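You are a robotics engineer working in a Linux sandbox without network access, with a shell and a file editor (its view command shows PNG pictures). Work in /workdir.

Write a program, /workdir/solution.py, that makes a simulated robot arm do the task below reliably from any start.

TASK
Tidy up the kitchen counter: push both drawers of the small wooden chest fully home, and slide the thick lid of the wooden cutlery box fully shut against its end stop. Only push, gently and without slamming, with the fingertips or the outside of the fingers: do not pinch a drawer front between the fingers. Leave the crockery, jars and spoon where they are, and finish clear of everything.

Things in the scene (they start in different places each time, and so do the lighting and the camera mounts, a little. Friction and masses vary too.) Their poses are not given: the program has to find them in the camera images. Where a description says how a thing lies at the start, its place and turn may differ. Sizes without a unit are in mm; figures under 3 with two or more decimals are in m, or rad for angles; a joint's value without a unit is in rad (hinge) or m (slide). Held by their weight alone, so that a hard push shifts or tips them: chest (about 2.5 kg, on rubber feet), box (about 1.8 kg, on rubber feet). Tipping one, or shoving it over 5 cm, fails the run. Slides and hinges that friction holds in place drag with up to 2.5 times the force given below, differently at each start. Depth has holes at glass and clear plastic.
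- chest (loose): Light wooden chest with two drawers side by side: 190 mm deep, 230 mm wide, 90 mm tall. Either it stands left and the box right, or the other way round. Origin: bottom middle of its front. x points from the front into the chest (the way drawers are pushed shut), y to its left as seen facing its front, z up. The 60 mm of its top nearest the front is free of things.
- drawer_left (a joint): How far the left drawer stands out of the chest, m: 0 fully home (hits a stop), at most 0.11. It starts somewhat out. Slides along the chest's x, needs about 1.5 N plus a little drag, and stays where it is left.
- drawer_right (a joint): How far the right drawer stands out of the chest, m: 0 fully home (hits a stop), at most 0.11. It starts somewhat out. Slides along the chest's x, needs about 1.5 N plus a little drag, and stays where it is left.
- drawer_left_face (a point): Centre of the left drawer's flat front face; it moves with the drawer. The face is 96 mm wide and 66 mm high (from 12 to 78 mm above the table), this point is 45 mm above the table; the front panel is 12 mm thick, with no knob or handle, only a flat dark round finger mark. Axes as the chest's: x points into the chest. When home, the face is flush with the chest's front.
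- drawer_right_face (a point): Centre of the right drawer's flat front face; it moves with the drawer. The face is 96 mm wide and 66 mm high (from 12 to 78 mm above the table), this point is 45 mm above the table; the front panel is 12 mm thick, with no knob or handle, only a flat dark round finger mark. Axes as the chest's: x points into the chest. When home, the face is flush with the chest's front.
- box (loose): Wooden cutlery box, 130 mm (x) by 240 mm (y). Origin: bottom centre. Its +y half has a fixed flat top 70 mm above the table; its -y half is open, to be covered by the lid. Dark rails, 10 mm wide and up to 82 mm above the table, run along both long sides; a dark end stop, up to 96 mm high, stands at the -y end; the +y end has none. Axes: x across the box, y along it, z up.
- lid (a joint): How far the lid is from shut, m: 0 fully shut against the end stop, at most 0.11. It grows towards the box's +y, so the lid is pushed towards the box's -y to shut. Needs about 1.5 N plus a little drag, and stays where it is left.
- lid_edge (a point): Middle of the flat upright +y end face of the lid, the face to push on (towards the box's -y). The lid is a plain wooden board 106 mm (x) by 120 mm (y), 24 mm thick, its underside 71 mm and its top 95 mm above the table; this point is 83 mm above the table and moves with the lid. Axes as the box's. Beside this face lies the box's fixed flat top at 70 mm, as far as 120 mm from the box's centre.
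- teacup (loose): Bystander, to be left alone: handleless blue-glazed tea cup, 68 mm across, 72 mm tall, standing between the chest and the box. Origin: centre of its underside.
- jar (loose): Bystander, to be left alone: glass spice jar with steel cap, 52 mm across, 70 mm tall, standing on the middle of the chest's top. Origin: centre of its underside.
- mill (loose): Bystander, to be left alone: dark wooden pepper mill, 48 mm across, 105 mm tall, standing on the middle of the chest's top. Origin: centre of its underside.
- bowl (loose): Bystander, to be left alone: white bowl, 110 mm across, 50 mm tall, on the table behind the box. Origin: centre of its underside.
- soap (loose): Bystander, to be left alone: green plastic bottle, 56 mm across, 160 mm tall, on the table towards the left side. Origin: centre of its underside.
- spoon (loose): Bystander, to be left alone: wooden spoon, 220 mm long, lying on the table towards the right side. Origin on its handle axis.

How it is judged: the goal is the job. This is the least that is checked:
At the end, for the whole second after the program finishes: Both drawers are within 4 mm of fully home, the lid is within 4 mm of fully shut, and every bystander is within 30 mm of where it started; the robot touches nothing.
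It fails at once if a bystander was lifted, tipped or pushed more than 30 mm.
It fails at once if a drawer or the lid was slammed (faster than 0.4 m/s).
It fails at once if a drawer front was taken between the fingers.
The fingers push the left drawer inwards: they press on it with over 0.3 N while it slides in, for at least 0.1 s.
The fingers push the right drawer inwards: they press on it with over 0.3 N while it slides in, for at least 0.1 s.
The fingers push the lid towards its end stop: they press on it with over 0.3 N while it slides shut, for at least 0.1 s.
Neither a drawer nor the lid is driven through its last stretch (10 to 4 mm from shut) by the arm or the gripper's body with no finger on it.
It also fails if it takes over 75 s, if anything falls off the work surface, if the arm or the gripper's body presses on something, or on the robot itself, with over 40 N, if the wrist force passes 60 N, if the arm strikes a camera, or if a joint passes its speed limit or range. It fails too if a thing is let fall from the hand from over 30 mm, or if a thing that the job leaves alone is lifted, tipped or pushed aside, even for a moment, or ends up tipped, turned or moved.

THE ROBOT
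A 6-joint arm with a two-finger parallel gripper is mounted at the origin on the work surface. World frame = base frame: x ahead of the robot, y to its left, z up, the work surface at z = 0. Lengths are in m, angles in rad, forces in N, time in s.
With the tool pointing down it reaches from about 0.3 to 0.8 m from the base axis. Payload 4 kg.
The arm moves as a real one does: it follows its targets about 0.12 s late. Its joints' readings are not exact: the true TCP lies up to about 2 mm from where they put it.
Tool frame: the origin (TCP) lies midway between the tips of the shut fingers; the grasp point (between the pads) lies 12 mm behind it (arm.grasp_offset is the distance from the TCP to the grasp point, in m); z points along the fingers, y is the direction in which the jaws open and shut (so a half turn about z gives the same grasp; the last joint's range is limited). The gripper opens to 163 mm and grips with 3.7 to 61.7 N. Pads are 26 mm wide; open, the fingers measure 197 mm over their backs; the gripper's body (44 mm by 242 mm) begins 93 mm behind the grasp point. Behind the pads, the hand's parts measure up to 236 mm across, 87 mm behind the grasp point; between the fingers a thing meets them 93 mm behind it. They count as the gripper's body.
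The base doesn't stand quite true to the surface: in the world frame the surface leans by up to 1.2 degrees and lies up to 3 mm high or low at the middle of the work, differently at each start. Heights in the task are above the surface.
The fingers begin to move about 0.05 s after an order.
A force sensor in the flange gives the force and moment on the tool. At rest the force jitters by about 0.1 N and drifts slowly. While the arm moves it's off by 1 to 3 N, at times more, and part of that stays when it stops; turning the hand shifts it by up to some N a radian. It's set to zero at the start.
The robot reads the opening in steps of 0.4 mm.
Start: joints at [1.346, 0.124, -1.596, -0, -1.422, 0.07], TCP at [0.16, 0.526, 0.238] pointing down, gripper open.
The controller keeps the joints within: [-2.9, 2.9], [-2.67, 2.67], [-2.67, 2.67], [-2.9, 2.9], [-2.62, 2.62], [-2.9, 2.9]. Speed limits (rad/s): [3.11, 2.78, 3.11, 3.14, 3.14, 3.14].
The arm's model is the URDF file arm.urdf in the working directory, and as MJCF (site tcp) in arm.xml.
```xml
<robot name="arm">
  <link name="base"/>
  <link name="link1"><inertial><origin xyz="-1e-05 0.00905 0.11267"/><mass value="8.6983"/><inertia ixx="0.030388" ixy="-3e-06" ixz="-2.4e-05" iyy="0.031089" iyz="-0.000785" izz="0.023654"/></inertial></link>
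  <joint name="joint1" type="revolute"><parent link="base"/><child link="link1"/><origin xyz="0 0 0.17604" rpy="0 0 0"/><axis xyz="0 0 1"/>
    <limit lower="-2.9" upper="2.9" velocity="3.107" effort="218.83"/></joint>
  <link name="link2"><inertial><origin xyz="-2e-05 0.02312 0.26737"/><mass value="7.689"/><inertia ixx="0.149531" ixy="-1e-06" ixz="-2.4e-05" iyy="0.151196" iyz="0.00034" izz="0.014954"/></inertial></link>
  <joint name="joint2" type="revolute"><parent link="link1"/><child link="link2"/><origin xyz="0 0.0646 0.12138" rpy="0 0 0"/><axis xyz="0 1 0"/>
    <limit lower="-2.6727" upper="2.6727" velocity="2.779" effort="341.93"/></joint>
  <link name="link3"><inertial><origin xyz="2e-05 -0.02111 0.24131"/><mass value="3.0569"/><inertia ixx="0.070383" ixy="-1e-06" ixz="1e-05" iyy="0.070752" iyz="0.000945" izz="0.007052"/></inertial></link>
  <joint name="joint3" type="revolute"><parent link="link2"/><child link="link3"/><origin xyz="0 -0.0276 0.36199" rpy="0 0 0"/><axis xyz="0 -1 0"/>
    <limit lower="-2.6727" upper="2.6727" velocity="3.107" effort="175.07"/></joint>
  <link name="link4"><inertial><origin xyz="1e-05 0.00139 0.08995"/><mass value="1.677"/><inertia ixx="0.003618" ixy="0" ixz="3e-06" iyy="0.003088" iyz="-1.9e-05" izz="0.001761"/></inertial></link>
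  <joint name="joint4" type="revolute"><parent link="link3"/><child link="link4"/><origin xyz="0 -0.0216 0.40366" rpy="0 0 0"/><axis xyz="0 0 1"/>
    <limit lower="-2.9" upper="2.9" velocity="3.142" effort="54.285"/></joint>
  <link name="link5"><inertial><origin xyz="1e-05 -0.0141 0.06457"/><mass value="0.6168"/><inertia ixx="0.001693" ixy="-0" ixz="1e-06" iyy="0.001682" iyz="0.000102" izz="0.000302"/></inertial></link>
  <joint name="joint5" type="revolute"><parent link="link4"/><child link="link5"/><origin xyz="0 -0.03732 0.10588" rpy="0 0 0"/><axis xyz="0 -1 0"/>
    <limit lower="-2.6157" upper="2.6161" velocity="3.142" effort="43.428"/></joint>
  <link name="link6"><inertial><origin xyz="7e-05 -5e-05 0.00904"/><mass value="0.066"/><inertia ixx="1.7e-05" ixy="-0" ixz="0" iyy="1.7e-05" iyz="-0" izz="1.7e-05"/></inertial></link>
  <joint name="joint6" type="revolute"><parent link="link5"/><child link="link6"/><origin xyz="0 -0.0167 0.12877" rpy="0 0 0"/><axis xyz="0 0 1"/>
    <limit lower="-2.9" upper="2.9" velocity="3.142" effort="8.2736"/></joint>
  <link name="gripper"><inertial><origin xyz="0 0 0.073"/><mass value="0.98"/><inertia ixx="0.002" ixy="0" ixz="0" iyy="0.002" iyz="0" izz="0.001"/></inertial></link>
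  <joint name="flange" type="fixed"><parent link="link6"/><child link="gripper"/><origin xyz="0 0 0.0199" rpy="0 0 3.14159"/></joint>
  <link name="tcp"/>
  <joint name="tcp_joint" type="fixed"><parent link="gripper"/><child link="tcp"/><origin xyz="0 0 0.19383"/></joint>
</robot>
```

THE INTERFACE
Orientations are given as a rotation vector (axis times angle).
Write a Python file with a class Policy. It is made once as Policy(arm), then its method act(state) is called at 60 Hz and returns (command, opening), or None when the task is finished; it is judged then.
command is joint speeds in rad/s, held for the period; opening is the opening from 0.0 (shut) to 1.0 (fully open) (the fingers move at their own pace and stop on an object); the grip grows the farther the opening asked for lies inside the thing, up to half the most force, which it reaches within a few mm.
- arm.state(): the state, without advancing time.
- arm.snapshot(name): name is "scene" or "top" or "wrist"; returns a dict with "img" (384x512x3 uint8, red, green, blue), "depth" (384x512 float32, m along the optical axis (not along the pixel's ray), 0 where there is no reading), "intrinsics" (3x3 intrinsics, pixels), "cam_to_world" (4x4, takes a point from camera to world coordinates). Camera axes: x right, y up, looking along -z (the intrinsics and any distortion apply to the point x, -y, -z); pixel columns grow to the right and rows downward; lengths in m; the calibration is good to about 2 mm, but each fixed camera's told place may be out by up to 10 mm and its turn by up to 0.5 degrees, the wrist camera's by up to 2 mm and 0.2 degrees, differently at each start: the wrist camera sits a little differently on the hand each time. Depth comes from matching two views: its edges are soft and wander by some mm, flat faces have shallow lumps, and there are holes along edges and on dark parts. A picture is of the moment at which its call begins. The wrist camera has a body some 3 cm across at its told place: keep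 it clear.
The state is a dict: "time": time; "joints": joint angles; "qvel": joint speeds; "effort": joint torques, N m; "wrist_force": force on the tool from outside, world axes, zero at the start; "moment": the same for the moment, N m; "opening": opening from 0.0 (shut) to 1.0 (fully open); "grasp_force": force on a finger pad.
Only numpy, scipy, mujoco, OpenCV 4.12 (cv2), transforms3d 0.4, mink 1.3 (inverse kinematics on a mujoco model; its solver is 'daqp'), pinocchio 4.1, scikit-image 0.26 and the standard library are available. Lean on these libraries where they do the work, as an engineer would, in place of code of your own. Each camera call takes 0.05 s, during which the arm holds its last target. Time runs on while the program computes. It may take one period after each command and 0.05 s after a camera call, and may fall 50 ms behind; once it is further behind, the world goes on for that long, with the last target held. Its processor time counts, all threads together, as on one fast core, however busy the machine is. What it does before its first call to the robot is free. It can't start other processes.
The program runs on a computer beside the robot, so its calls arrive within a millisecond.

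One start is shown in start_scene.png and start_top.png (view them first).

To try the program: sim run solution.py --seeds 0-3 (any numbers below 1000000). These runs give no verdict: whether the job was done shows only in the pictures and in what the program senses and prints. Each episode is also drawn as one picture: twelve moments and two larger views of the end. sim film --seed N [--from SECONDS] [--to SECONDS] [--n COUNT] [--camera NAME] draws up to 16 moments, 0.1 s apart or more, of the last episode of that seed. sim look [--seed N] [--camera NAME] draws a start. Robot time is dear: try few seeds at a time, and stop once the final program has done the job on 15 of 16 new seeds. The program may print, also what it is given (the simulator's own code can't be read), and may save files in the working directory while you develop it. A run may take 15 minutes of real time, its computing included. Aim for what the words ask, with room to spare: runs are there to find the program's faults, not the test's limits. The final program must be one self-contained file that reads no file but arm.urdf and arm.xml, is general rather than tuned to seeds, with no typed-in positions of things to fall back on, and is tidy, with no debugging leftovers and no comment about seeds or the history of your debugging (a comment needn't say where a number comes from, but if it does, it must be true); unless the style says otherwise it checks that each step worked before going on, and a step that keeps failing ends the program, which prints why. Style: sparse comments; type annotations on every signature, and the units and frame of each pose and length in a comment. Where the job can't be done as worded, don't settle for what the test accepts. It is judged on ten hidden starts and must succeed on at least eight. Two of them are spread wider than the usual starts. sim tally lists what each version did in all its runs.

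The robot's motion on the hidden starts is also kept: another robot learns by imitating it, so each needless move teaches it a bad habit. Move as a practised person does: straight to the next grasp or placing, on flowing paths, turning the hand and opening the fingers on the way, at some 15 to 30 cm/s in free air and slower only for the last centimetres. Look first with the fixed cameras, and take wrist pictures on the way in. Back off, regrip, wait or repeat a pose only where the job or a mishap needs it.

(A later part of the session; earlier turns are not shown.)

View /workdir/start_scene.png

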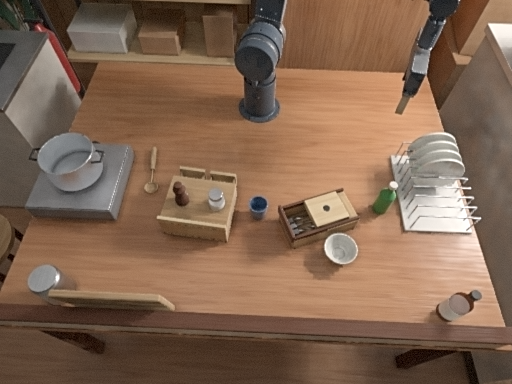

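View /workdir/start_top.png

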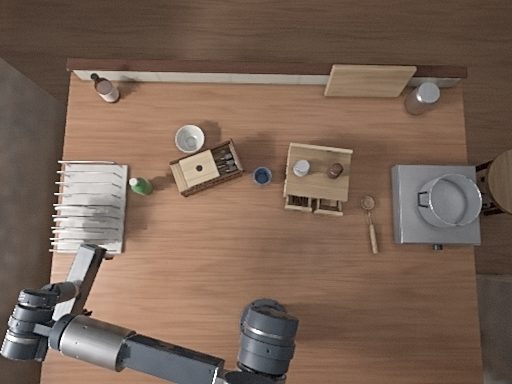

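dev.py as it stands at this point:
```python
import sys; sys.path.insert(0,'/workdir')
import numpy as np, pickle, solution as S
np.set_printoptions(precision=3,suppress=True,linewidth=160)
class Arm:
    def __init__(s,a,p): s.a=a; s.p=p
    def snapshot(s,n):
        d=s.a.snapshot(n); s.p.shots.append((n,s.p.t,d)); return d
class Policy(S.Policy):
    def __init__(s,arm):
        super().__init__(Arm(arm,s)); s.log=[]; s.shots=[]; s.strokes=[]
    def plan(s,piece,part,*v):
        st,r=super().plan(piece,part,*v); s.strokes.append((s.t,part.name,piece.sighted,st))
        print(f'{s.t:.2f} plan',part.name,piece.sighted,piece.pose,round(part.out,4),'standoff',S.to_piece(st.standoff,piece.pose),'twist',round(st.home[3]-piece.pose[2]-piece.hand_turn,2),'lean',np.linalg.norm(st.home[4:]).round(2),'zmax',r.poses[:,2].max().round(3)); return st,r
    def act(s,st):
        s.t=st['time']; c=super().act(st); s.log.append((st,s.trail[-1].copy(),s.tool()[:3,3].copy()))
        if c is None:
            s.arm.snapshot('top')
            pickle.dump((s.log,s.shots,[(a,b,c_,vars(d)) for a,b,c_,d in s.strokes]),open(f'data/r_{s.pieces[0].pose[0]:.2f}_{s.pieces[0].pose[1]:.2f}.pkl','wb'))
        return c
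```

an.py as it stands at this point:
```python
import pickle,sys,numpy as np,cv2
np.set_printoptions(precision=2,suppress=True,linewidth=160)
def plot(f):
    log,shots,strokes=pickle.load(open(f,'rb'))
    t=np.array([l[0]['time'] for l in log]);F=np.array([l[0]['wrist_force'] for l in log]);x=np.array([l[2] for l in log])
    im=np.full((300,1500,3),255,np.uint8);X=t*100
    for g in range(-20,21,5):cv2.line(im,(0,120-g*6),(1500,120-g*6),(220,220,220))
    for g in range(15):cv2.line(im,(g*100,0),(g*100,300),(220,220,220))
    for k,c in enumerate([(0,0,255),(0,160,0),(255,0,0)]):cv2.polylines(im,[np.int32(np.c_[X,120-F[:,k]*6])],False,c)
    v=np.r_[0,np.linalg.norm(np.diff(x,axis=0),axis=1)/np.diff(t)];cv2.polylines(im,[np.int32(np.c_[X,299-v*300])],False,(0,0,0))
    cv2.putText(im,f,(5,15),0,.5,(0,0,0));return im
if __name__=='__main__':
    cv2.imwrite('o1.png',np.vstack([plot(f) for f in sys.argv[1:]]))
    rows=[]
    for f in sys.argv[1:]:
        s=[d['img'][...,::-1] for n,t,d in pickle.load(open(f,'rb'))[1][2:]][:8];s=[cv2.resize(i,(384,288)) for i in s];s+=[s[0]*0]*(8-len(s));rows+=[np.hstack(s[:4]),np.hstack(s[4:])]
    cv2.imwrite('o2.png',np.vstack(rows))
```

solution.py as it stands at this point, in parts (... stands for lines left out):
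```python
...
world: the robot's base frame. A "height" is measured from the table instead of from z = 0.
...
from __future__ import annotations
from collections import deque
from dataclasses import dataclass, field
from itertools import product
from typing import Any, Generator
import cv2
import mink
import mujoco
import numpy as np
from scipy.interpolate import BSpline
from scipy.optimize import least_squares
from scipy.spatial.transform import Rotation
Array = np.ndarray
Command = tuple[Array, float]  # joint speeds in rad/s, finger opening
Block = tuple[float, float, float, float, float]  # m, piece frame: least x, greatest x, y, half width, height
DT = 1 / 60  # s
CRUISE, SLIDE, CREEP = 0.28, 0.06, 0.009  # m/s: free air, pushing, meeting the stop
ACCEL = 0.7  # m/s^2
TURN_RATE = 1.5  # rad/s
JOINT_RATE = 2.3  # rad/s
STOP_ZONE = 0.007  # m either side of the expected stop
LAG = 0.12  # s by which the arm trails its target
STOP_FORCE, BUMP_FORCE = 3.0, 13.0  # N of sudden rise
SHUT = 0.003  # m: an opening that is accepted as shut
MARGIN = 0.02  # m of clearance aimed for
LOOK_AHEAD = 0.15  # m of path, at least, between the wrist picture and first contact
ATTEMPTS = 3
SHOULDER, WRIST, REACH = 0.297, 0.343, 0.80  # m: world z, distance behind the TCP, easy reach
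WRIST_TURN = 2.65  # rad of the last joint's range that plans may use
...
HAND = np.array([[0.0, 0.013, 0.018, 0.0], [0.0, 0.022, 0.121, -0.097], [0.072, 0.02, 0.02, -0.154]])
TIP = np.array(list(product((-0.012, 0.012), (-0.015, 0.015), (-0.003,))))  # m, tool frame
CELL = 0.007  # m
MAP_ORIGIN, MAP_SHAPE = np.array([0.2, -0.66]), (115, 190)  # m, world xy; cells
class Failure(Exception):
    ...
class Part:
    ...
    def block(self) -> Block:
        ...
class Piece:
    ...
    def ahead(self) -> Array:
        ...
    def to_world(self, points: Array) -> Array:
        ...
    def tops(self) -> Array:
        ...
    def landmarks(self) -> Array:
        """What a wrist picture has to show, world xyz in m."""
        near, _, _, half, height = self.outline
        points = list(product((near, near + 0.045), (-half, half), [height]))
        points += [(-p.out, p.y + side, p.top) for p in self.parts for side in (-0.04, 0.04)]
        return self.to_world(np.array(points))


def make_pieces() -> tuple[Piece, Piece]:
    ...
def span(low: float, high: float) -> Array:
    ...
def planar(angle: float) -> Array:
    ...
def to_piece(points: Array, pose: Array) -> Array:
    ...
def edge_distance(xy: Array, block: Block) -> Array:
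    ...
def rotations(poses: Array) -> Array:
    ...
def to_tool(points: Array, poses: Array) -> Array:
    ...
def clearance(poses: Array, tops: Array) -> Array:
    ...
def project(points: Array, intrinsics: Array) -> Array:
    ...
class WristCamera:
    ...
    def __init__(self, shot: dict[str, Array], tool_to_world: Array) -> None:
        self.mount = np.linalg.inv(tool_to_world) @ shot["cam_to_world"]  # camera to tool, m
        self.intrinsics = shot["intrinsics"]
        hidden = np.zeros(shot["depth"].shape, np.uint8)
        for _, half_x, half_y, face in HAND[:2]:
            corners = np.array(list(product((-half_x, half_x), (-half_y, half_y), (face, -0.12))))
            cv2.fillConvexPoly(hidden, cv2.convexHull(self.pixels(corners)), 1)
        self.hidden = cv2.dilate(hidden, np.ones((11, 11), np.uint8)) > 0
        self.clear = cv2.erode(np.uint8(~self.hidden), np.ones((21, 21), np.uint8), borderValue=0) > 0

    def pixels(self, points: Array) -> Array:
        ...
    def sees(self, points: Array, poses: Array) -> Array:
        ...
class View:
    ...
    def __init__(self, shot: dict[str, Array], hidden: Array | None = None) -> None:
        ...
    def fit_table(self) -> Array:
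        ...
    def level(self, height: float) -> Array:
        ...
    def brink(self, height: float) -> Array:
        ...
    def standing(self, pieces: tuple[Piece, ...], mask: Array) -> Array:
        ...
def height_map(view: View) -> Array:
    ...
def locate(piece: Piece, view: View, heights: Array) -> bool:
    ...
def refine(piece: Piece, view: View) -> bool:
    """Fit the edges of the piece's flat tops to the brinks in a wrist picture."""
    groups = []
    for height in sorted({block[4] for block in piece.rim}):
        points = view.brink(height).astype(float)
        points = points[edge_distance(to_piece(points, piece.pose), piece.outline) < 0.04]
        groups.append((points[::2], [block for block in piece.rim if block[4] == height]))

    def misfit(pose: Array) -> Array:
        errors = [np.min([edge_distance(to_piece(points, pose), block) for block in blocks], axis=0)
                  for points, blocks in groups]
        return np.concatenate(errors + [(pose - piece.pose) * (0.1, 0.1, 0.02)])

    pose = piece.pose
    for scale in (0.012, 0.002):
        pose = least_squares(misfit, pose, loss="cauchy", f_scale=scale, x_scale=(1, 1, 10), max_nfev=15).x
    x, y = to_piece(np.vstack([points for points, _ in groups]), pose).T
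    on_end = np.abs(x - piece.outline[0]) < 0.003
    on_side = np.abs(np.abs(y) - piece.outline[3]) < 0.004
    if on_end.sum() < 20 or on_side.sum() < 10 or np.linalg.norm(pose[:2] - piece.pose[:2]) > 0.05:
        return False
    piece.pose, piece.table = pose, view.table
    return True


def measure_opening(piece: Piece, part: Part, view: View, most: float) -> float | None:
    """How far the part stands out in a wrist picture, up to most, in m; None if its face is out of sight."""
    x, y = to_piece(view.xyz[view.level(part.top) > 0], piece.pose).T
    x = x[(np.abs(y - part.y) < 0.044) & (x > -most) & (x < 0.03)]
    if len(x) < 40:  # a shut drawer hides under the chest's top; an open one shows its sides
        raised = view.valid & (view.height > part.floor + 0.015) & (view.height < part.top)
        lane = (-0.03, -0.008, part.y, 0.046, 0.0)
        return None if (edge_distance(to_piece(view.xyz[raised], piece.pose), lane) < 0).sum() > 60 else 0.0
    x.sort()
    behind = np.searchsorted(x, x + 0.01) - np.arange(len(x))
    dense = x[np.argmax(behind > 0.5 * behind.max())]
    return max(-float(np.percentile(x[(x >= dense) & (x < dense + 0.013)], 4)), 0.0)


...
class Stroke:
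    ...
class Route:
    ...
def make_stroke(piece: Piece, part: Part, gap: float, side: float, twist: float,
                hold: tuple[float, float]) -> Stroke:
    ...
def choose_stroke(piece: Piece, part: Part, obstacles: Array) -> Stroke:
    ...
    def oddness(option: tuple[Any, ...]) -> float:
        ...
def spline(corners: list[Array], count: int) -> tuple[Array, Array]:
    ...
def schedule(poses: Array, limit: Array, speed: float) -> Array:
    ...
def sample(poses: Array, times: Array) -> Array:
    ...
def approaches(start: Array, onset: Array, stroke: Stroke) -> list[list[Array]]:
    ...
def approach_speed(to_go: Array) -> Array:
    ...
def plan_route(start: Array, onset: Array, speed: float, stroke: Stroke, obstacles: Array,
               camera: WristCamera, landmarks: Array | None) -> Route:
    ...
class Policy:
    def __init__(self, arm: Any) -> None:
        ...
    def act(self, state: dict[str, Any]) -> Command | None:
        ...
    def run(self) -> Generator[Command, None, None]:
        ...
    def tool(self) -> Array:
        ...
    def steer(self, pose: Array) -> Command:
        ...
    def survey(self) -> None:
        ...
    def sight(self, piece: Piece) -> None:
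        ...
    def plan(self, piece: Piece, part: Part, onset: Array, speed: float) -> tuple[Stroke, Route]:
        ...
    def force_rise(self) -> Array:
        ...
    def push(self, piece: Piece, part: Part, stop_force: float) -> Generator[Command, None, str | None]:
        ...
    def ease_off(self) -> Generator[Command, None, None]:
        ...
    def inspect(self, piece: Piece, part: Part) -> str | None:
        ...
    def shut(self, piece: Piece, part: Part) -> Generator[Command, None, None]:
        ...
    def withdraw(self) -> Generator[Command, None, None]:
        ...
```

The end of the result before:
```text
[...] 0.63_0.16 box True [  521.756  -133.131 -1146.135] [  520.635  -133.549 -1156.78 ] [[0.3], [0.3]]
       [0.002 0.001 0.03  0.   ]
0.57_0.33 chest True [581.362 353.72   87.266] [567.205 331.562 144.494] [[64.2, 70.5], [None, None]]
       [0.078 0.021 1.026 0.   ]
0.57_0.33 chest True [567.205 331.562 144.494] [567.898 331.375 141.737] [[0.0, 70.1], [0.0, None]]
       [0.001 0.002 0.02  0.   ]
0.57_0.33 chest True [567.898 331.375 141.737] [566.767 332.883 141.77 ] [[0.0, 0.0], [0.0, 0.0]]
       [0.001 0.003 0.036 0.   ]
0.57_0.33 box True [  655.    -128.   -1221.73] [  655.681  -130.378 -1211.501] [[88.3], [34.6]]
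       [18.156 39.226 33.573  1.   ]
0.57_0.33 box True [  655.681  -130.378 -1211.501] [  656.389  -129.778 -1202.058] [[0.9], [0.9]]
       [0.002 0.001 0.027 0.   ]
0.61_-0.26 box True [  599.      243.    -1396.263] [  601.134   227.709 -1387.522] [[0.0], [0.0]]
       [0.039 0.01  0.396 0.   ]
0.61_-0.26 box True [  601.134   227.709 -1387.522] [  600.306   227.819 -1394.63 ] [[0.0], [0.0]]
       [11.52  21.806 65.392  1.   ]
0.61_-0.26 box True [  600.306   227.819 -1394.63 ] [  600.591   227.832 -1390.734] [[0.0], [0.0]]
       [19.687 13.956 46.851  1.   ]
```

```bash
cd /workdir; cat > v.py <<'E'
import pickle,numpy as np,cv2,solution as S
class Arm:
    def __init__(s,d):s.d=d
    def snapshot(s,n):return s.d[n]
ims=[]
for f,k in(('0.61_-0.26',2),('0.57_0.33',5),('0.63_0.16',6),('0.57_0.33',2)):
    log,shots,_=pickle.load(open(f'data/r_{f}.pkl','rb'))
    P=S.Policy(Arm(dict(top=shots[1][2],wrist=shots[0][2])));P.actual.update(log[0][0]['joints']);P.survey()
    v=S.View(shots[k][2],P.camera.hidden);im=shots[k][2]['img'][...,::-1].copy();im[P.camera.hidden]//=3
    for h,c in((.07,(0,255,0)),(.082,(255,0,0)),(.095,(0,0,255)),(.09,(255,255,0)),(.078,(255,0,255))):
        im[v.level(h)>0]=c
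    ims.append(im);print(v.table,np.histogram(v.height[v.valid],np.arange(.066,.104,.001))[0])
cv2.imwrite('o1.png',np.vstack([np.hstack(ims[:2]),np.hstack(ims[2:])]))
E
python v.py
```

View /workdir/o1.png

```text
[-0.01850949 -0.00179763  0.00743187] [ 108  103  132  141 1957 1954  227  164  149  139  139  125  153  158
  173  244  448  194   81   63   58   62   52   69   54   68   64   70
   48   45   57   81   94   93  171  239  182]
[ 0.00597771 -0.0215864   0.00055007] [ 110  146  246  428 1811  421   55   47   40   42   36   59   58   83
   81  198  444  155   45   48   27   23   29   37   28   26   36   62
  254  894   64    0    0    0    0    0    0]
[-0.00351847  0.0097125   0.00405186] [   90   127   190   770  5006   657   142   127   138   134   174   349
   652   170   215   432   610   106    81    73    96   124   198  2033
 12208  1153    88    86   145   431    66    53    43    46    57    45
    39]
[ 0.00077058 -0.01921991  0.00306744] [ 138  140  135  147  135  165  167  162  218  192  301  620 1425  150
   62  104   96  131  110  131  116  126  180  464 2207  273  101  114
  139  174  236  287  387  490  397  198   98]
```

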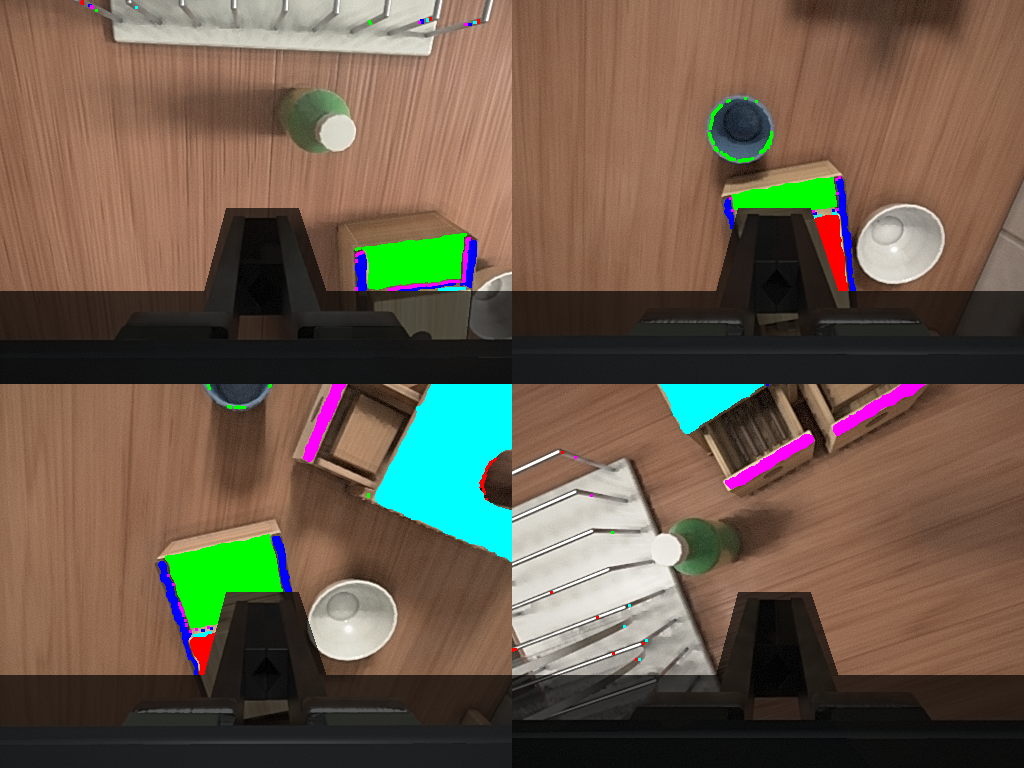

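```bash
cd /workdir; cat > edit2.py <<'E'
exec(open('edit1.py').read().split('R("0.28')[0])
R("TIP = np","""# m, tool frame: what blocks the wrist camera's view, as (half x, half y, z of the lower face)
SHADOW = ((0.013, 0.018, 0.0), (0.018, 0.075, -0.098), (0.022, 0.121, -0.11))
TIP = np""")
R("for _, half_x, half_y, face in HAND[:2]:","for half_x, half_y, face in SHADOW:")
R("(face, -0.12)","(face, -0.13)")
R("[(-p.out, p.y + side, p.top) for p in self.parts for side in (-0.04, 0.04)]","[(x - p.out, p.y + y, p.top) for p in self.parts for x, y in product((0, 0.02), (-0.035, 0.035))]")
between("    def misfit(","    x, y = to_piece(np.vstack",'''    def errors(pose: Array, shifts: Array, step: int) -> Array:
        return np.concatenate([
            np.min([edge_distance(to_piece(points[::step], pose) - shifts, block) for block in blocks], axis=0)
            for points, blocks in groups], -1)

    def misfit(pose: Array) -> Array:
        return np.r_[errors(pose, np.zeros(2), 1), (pose - piece.pose) * (0.1, 0.1, 0.02)]

    shifts = np.array(list(product(np.linspace(-0.032, 0.032, 17), repeat=2)))  # m, piece frame
    turned = piece.pose + np.linspace(-0.1, 0.1, 5)[:, None] * (0, 0, 1)
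    step = sum(len(points) for points, _ in groups) // 120 + 1
    scores = [np.minimum(np.abs(errors(pose, shifts[:, None], step)), 0.006).sum(1) for pose in turned]
    turn, shift = np.unravel_index(np.argmin(scores), np.shape(scores))
    pose = turned[turn] + np.r_[planar(turned[turn, 2]) @ shifts[shift], 0]
    pose = least_squares(misfit, pose, loss="cauchy", f_scale=0.002, x_scale=(1, 1, 10), max_nfev=20).x
''')
R(""" or np.linalg.norm(pose[:2] - piece.pose[:2]) > 0.05:""",":")
between("    if len(x) < 40:","    x.sort()",'''    if len(x) < 40:
        return 0.0 if part.top < piece.outline[4] and lane_is_empty(piece, part, view) else None
''')
R("def measure_opening(",'''def lane_is_empty(piece: Piece, part: Part, view: View) -> bool:
    """A shut drawer hides under the chest's top, while an open one shows its sides in front of it."""
    edge = to_piece(view.brink(piece.outline[4]), piece.pose)
    raised = to_piece(view.xyz[view.valid & (view.height > 0.015) & (view.height < part.top)], piece.pose)
    edge_in_view = (edge_distance(edge, (-0.004, 0.004, part.y, 0.046, 0.0)) < 0).sum() > 15
    return edge_in_view and (edge_distance(raised, (-0.03, -0.008, part.y, 0.046, 0.0)) < 0).sum() < 60


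def measure_opening(''')
open('solution.py','w').write(s)
E
python edit2.py; python v.py >/dev/null; OMP_NUM_THREADS=1 OPENBLAS_NUM_THREADS=1 python off.py | sed 's/np.float64//g' | tail -49
```

View /workdir/o1.png

```text
0.15 0 False [ 0.652  0.168 -0.175] [ 652.443  168.497 -174.533] [0.10504193361906357, 0.09908447970556448] 0.008
       [21.273 20.522 69.617  1.   ]
0.15 1 True [ 0.652  0.168 -0.175] [ 626.596  163.878 -186.009] [0.0817821854705062, 0.07405679429755126] 0.01
       [0.002 0.007 0.053 0.   ]
0.15 2 True [ 0.536 -0.135 -1.222] [  519.833  -134.451 -1154.439] [None] 0.009
       [20.199 13.997 52.562  1.   ]
0.15 3 True [ 0.536 -0.135 -1.222] [  522.053  -132.467 -1136.772] [0.03587539444560523] 0.011
       [0.004 0.024 0.378 0.   ]
0.15 4 True [ 0.536 -0.135 -1.222] [  521.818  -132.167 -1143.867] [0.03538096163944772] 0.009
       [0.027 0.031 0.613 0.   ]
-0.24 0 False [ 0.617 -0.256  0.175] [ 617.443 -256.497  174.533] [0.04480724144646364, None] 0.008
       [20.943 21.649 69.581  1.   ]
-0.24 1 True [ 0.617 -0.256  0.175] [ 606.35  -274.498  192.439] [0.03218225013590696, 0.07179916993245] 0.009
       [0.002 0.007 0.063 0.   ]
-0.24 2 False [ 0.599  0.243 -1.396] [  599.      243.    -1396.263] [0.05124831955885016] 0.011
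       [19.209 20.761 63.243  1.   ]
-0.24 3 True [ 0.599  0.243 -1.396] [  601.521   226.339 -1377.648] [0.0678605472769295] 0.012
       [0.021 0.016 0.197 0.   ]
-0.24 4 True [ 0.599  0.243 -1.396] [  601.208   226.67  -1382.783] [0.06743087260254527] 0.01
       [0.012 0.004 0.133 0.   ]
replay
0.63_0.16 chest True [ 652.443  168.497 -174.533] [ 626.856  164.433 -180.37 ] [[81.7, 75.1], [None, None]]
       [0.002 0.05  0.347 0.   ]
0.63_0.16 chest True [ 626.856  164.433 -180.37 ] [ 626.48   162.964 -181.526] [[0.0, None], [0.0, None]]
       [0.001 0.003 0.043 0.   ]
0.63_0.16 chest True [ 626.48   162.964 -181.526] [ 626.122  162.91  -179.52 ] [[0.0, None], [0.0, None]]
       [0.001 0.003 0.031 0.   ]
0.63_0.16 chest True [ 626.122  162.91  -179.52 ] [ 625.639  164.834 -181.933] [[None, None], [None, None]]
       [0.001 0.003 0.042 0.   ]
0.63_0.16 box True [  536.    -135.   -1221.73] [  522.052  -132.996 -1142.663] [[34.9], [34.6]]
       [0.21  0.1   2.357 0.   ]
0.63_0.16 box True [  522.052  -132.996 -1142.663] [  520.574  -133.6   -1157.596] [[0.3], [0.3]]
       [0.002 0.001 0.031 0.   ]
0.57_0.33 chest True [581.362 353.72   87.266] [567.205 331.562 144.494] [[64.2, 70.5], [None, None]]
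       [0.078 0.021 1.026 0.   ]
0.57_0.33 chest True [567.205 331.562 144.494] [567.898 331.375 141.737] [[0.0, 70.2], [0.0, None]]
       [0.001 0.002 0.02  0.   ]
0.57_0.33 chest True [567.898 331.375 141.737] [566.767 332.883 141.77 ] [[0.0, 0.0], [0.0, 0.0]]
       [0.001 0.003 0.036 0.   ]
0.57_0.33 box True [  655.    -128.   -1221.73] [  655.779  -130.346 -1210.443] [[88.3], [34.6]]
       [ 9.266  3.386 15.81   0.   ]
0.57_0.33 box True [  655.779  -130.346 -1210.443] [  656.42   -129.766 -1201.629] [[0.9], [0.9]]
       [0.001 0.001 0.025 0.   ]
0.61_-0.26 box True [  599.      243.    -1396.263] [  601.717   227.836 -1383.419] [[67.4], [None]]
       [0.028 0.009 0.271 0.   ]
0.61_-0.26 box True [  601.717   227.836 -1383.419] [  601.258   228.05  -1387.841] [[67.2], [None]]
       [0.033 0.009 0.347 0.   ]
0.61_-0.26 box True [  601.258   228.05  -1387.841] [  601.349   227.987 -1385.596] [[67.5], [None]]
       [0.033 0.007 0.344 0.   ]
```

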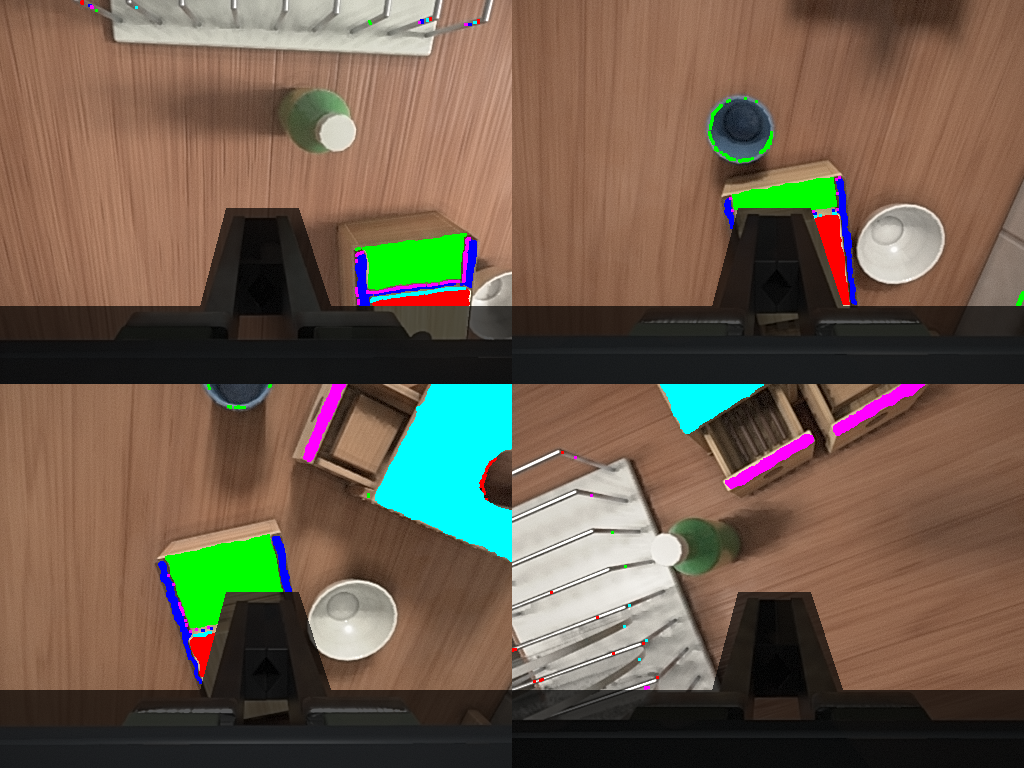

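```bash
cd /workdir; rm data/r_*.tmp 2>/dev/null; mkdir -p data/old; cp data/r_* data/old/; sim run dev.py --seeds 0-2; sim run dev.py --seeds 41; python an.py $(ls -t data/r_* | head -4)
```

View /workdir/o1.png

View /workdir/o2.png

```text
seed 0: ran (13.55 s, 0.08 s of it while the program computed)
  peaks (forces smoothed over 0.04 s; joint_speed as a share of its limit): {'wrist_N': 9.9, 'joint_speed': 0.52}
  printed:
    0.00 plan left drawer False [ 0.652  0.168 -0.175] 0.095 standoff [-0.126  0.056] twist 0.0 lean 0.3 zmax 0.243
    2.22 plan left drawer True [ 0.627  0.165 -0.18 ] 0.0815 standoff [-0.112  0.056] twist 0.0 lean 0.3 zmax 0.176
    The left drawer is at its stop, seen 0.0 mm from shut.
    4.88 plan right drawer True [ 0.626  0.163 -0.185] 0.0753 standoff [-0.1   -0.089] twist 0.0 lean 0.16 zmax 0.108
    The right drawer is at its stop, seen 0.0 mm from shut.
    8.05 plan lid False [ 0.511 -0.139 -1.222] 0.047 standoff [-0.079  0.   ] twist 0.0 lean 0.1 zmax 0.231
    9.82 plan lid True [ 0.522 -0.133 -1.147] 0.0352 standoff [-0.067  0.   ] twist 0.0 lean 0.1 zmax 0.183
    The lid is at its stop, seen 0.3 mm from shut.
    Done: both drawers and the lid are shut.
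seed 1: ran (13.66 s, 0.07 s of it while the program computed)
  peaks (forces smoothed over 0.04 s; joint_speed as a share of its limit): {'wrist_N': 9.6, 'joint_speed': 0.26}
  printed:
    0.00 plan lid False [ 0.599  0.243 -1.396] 0.074 standoff [-0.106  0.   ] twist 0.0 lean 0.1 zmax 0.238
    1.59 plan lid True [ 0.601  0.227 -1.392] 0.0672 standoff [-0.099  0.   ] twist 0.0 lean 0.1 zmax 0.194
    The lid is at its stop, seen 0.0 mm from shut.
    4.22 plan left drawer False [ 0.613 -0.272  0.175] 0.044 standoff [-0.074  0.056] twist 0.0 lean 0.3 zmax 0.249
    6.94 plan left drawer True [ 0.606 -0.275  0.19 ] 0.0322 standoff [-0.063  0.056] twist 0.0 lean 0.3 zmax 0.158
    The left drawer is at its stop, seen 0.0 mm from shut.
    8.64 plan right drawer True [ 0.606 -0.275  0.19 ] 0.0717 standoff [-0.102 -0.056] twist 0.0 lean 0.3 zmax 0.057
    The right drawer is at its stop, seen 0.0 mm from shut.
    Done: both drawers and the lid are shut.
seed 2: ran (13.43 s, 0.1 s of it while the program computed)
  peaks (forces smoothed over 0.04 s; joint_speed as a share of its limit): {'wrist_N': 14.24, 'joint_speed': 0.59}
  printed:
    0.00 plan left drawer False [ 0.589  0.301 -0.175] 0.074 standoff [-0.109  0.038] twist -0.25 lean 0.16 zmax 0.248
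    1.88 plan left drawer True [ 0.565  0.298 -0.156] 0.0654 standoff [-0.101  0.038] twist -0.5 lean 0.3 zmax 0.189
    The left drawer is at its stop, seen 0.0 mm from shut.
    4.60 plan right drawer True [ 0.566  0.299 -0.155] 0.0602 standoff [-0.091 -0.056] twist 0.0 lean 0.3 zmax 0.063
    The right drawer is at its stop, seen 0.0 mm from shut.
    7.32 plan lid False [ 0.554 -0.202 -1.92 ] 0.065 standoff [-0.097 -0.   ] twist 0.0 lean 0.1 zmax 0.236
    8.77 plan lid True [ 0.567 -0.188 -1.966] 0.0438 standoff [-0.075  0.   ] twist 0.0 lean 0.1 zmax 0.235
    The lid is at its stop, seen 0.5 mm from shut.
    Done: both drawers and the lid are shut.
seed 0 drawn, picture: /workdir/pics/film_16_0.png
seed 1 drawn, picture: /workdir/pics/film_16_1.png
seed 2 drawn, picture: /workdir/pics/film_16_2.png
3 run
seed 41: ran (13.82 s, 0.11 s of it while the program computed)
  peaks (forces smoothed over 0.04 s; joint_speed as a share of its limit): {'wrist_N': 9.66, 'joint_speed': 0.6}
  printed:
    0.00 plan left drawer False [0.581 0.354 0.087] 0.092 standoff [-0.122  0.023] twist -0.5 lean 0.16 zmax 0.244
    1.73 plan left drawer True [0.567 0.331 0.145] 0.0638 standoff [-0.101  0.023] twist -0.5 lean 0.16 zmax 0.169
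    The left drawer is at its stop, seen 0.0 mm from shut.
    4.22 plan right drawer True [0.568 0.331 0.14 ] 0.0704 standoff [-0.101 -0.056] twist 0.0 lean 0.3 zmax 0.097
    The right drawer is at its stop, seen 0.0 mm from shut.
    7.14 plan lid False [ 0.641 -0.151 -1.222] 0.101 standoff [-0.133 -0.   ] twist 0.0 lean 0.1 zmax 0.234
    8.88 plan lid True [ 0.656 -0.131 -1.218] 0.0877 standoff [-0.119 -0.   ] twist 0.0 lean 0.1 zmax 0.206
    The lid is at its stop, seen 0.9 mm from shut.
    Done: both drawers and the lid are shut.
seed 41 drawn, picture: /workdir/pics/film_17_41.png
1 run
```

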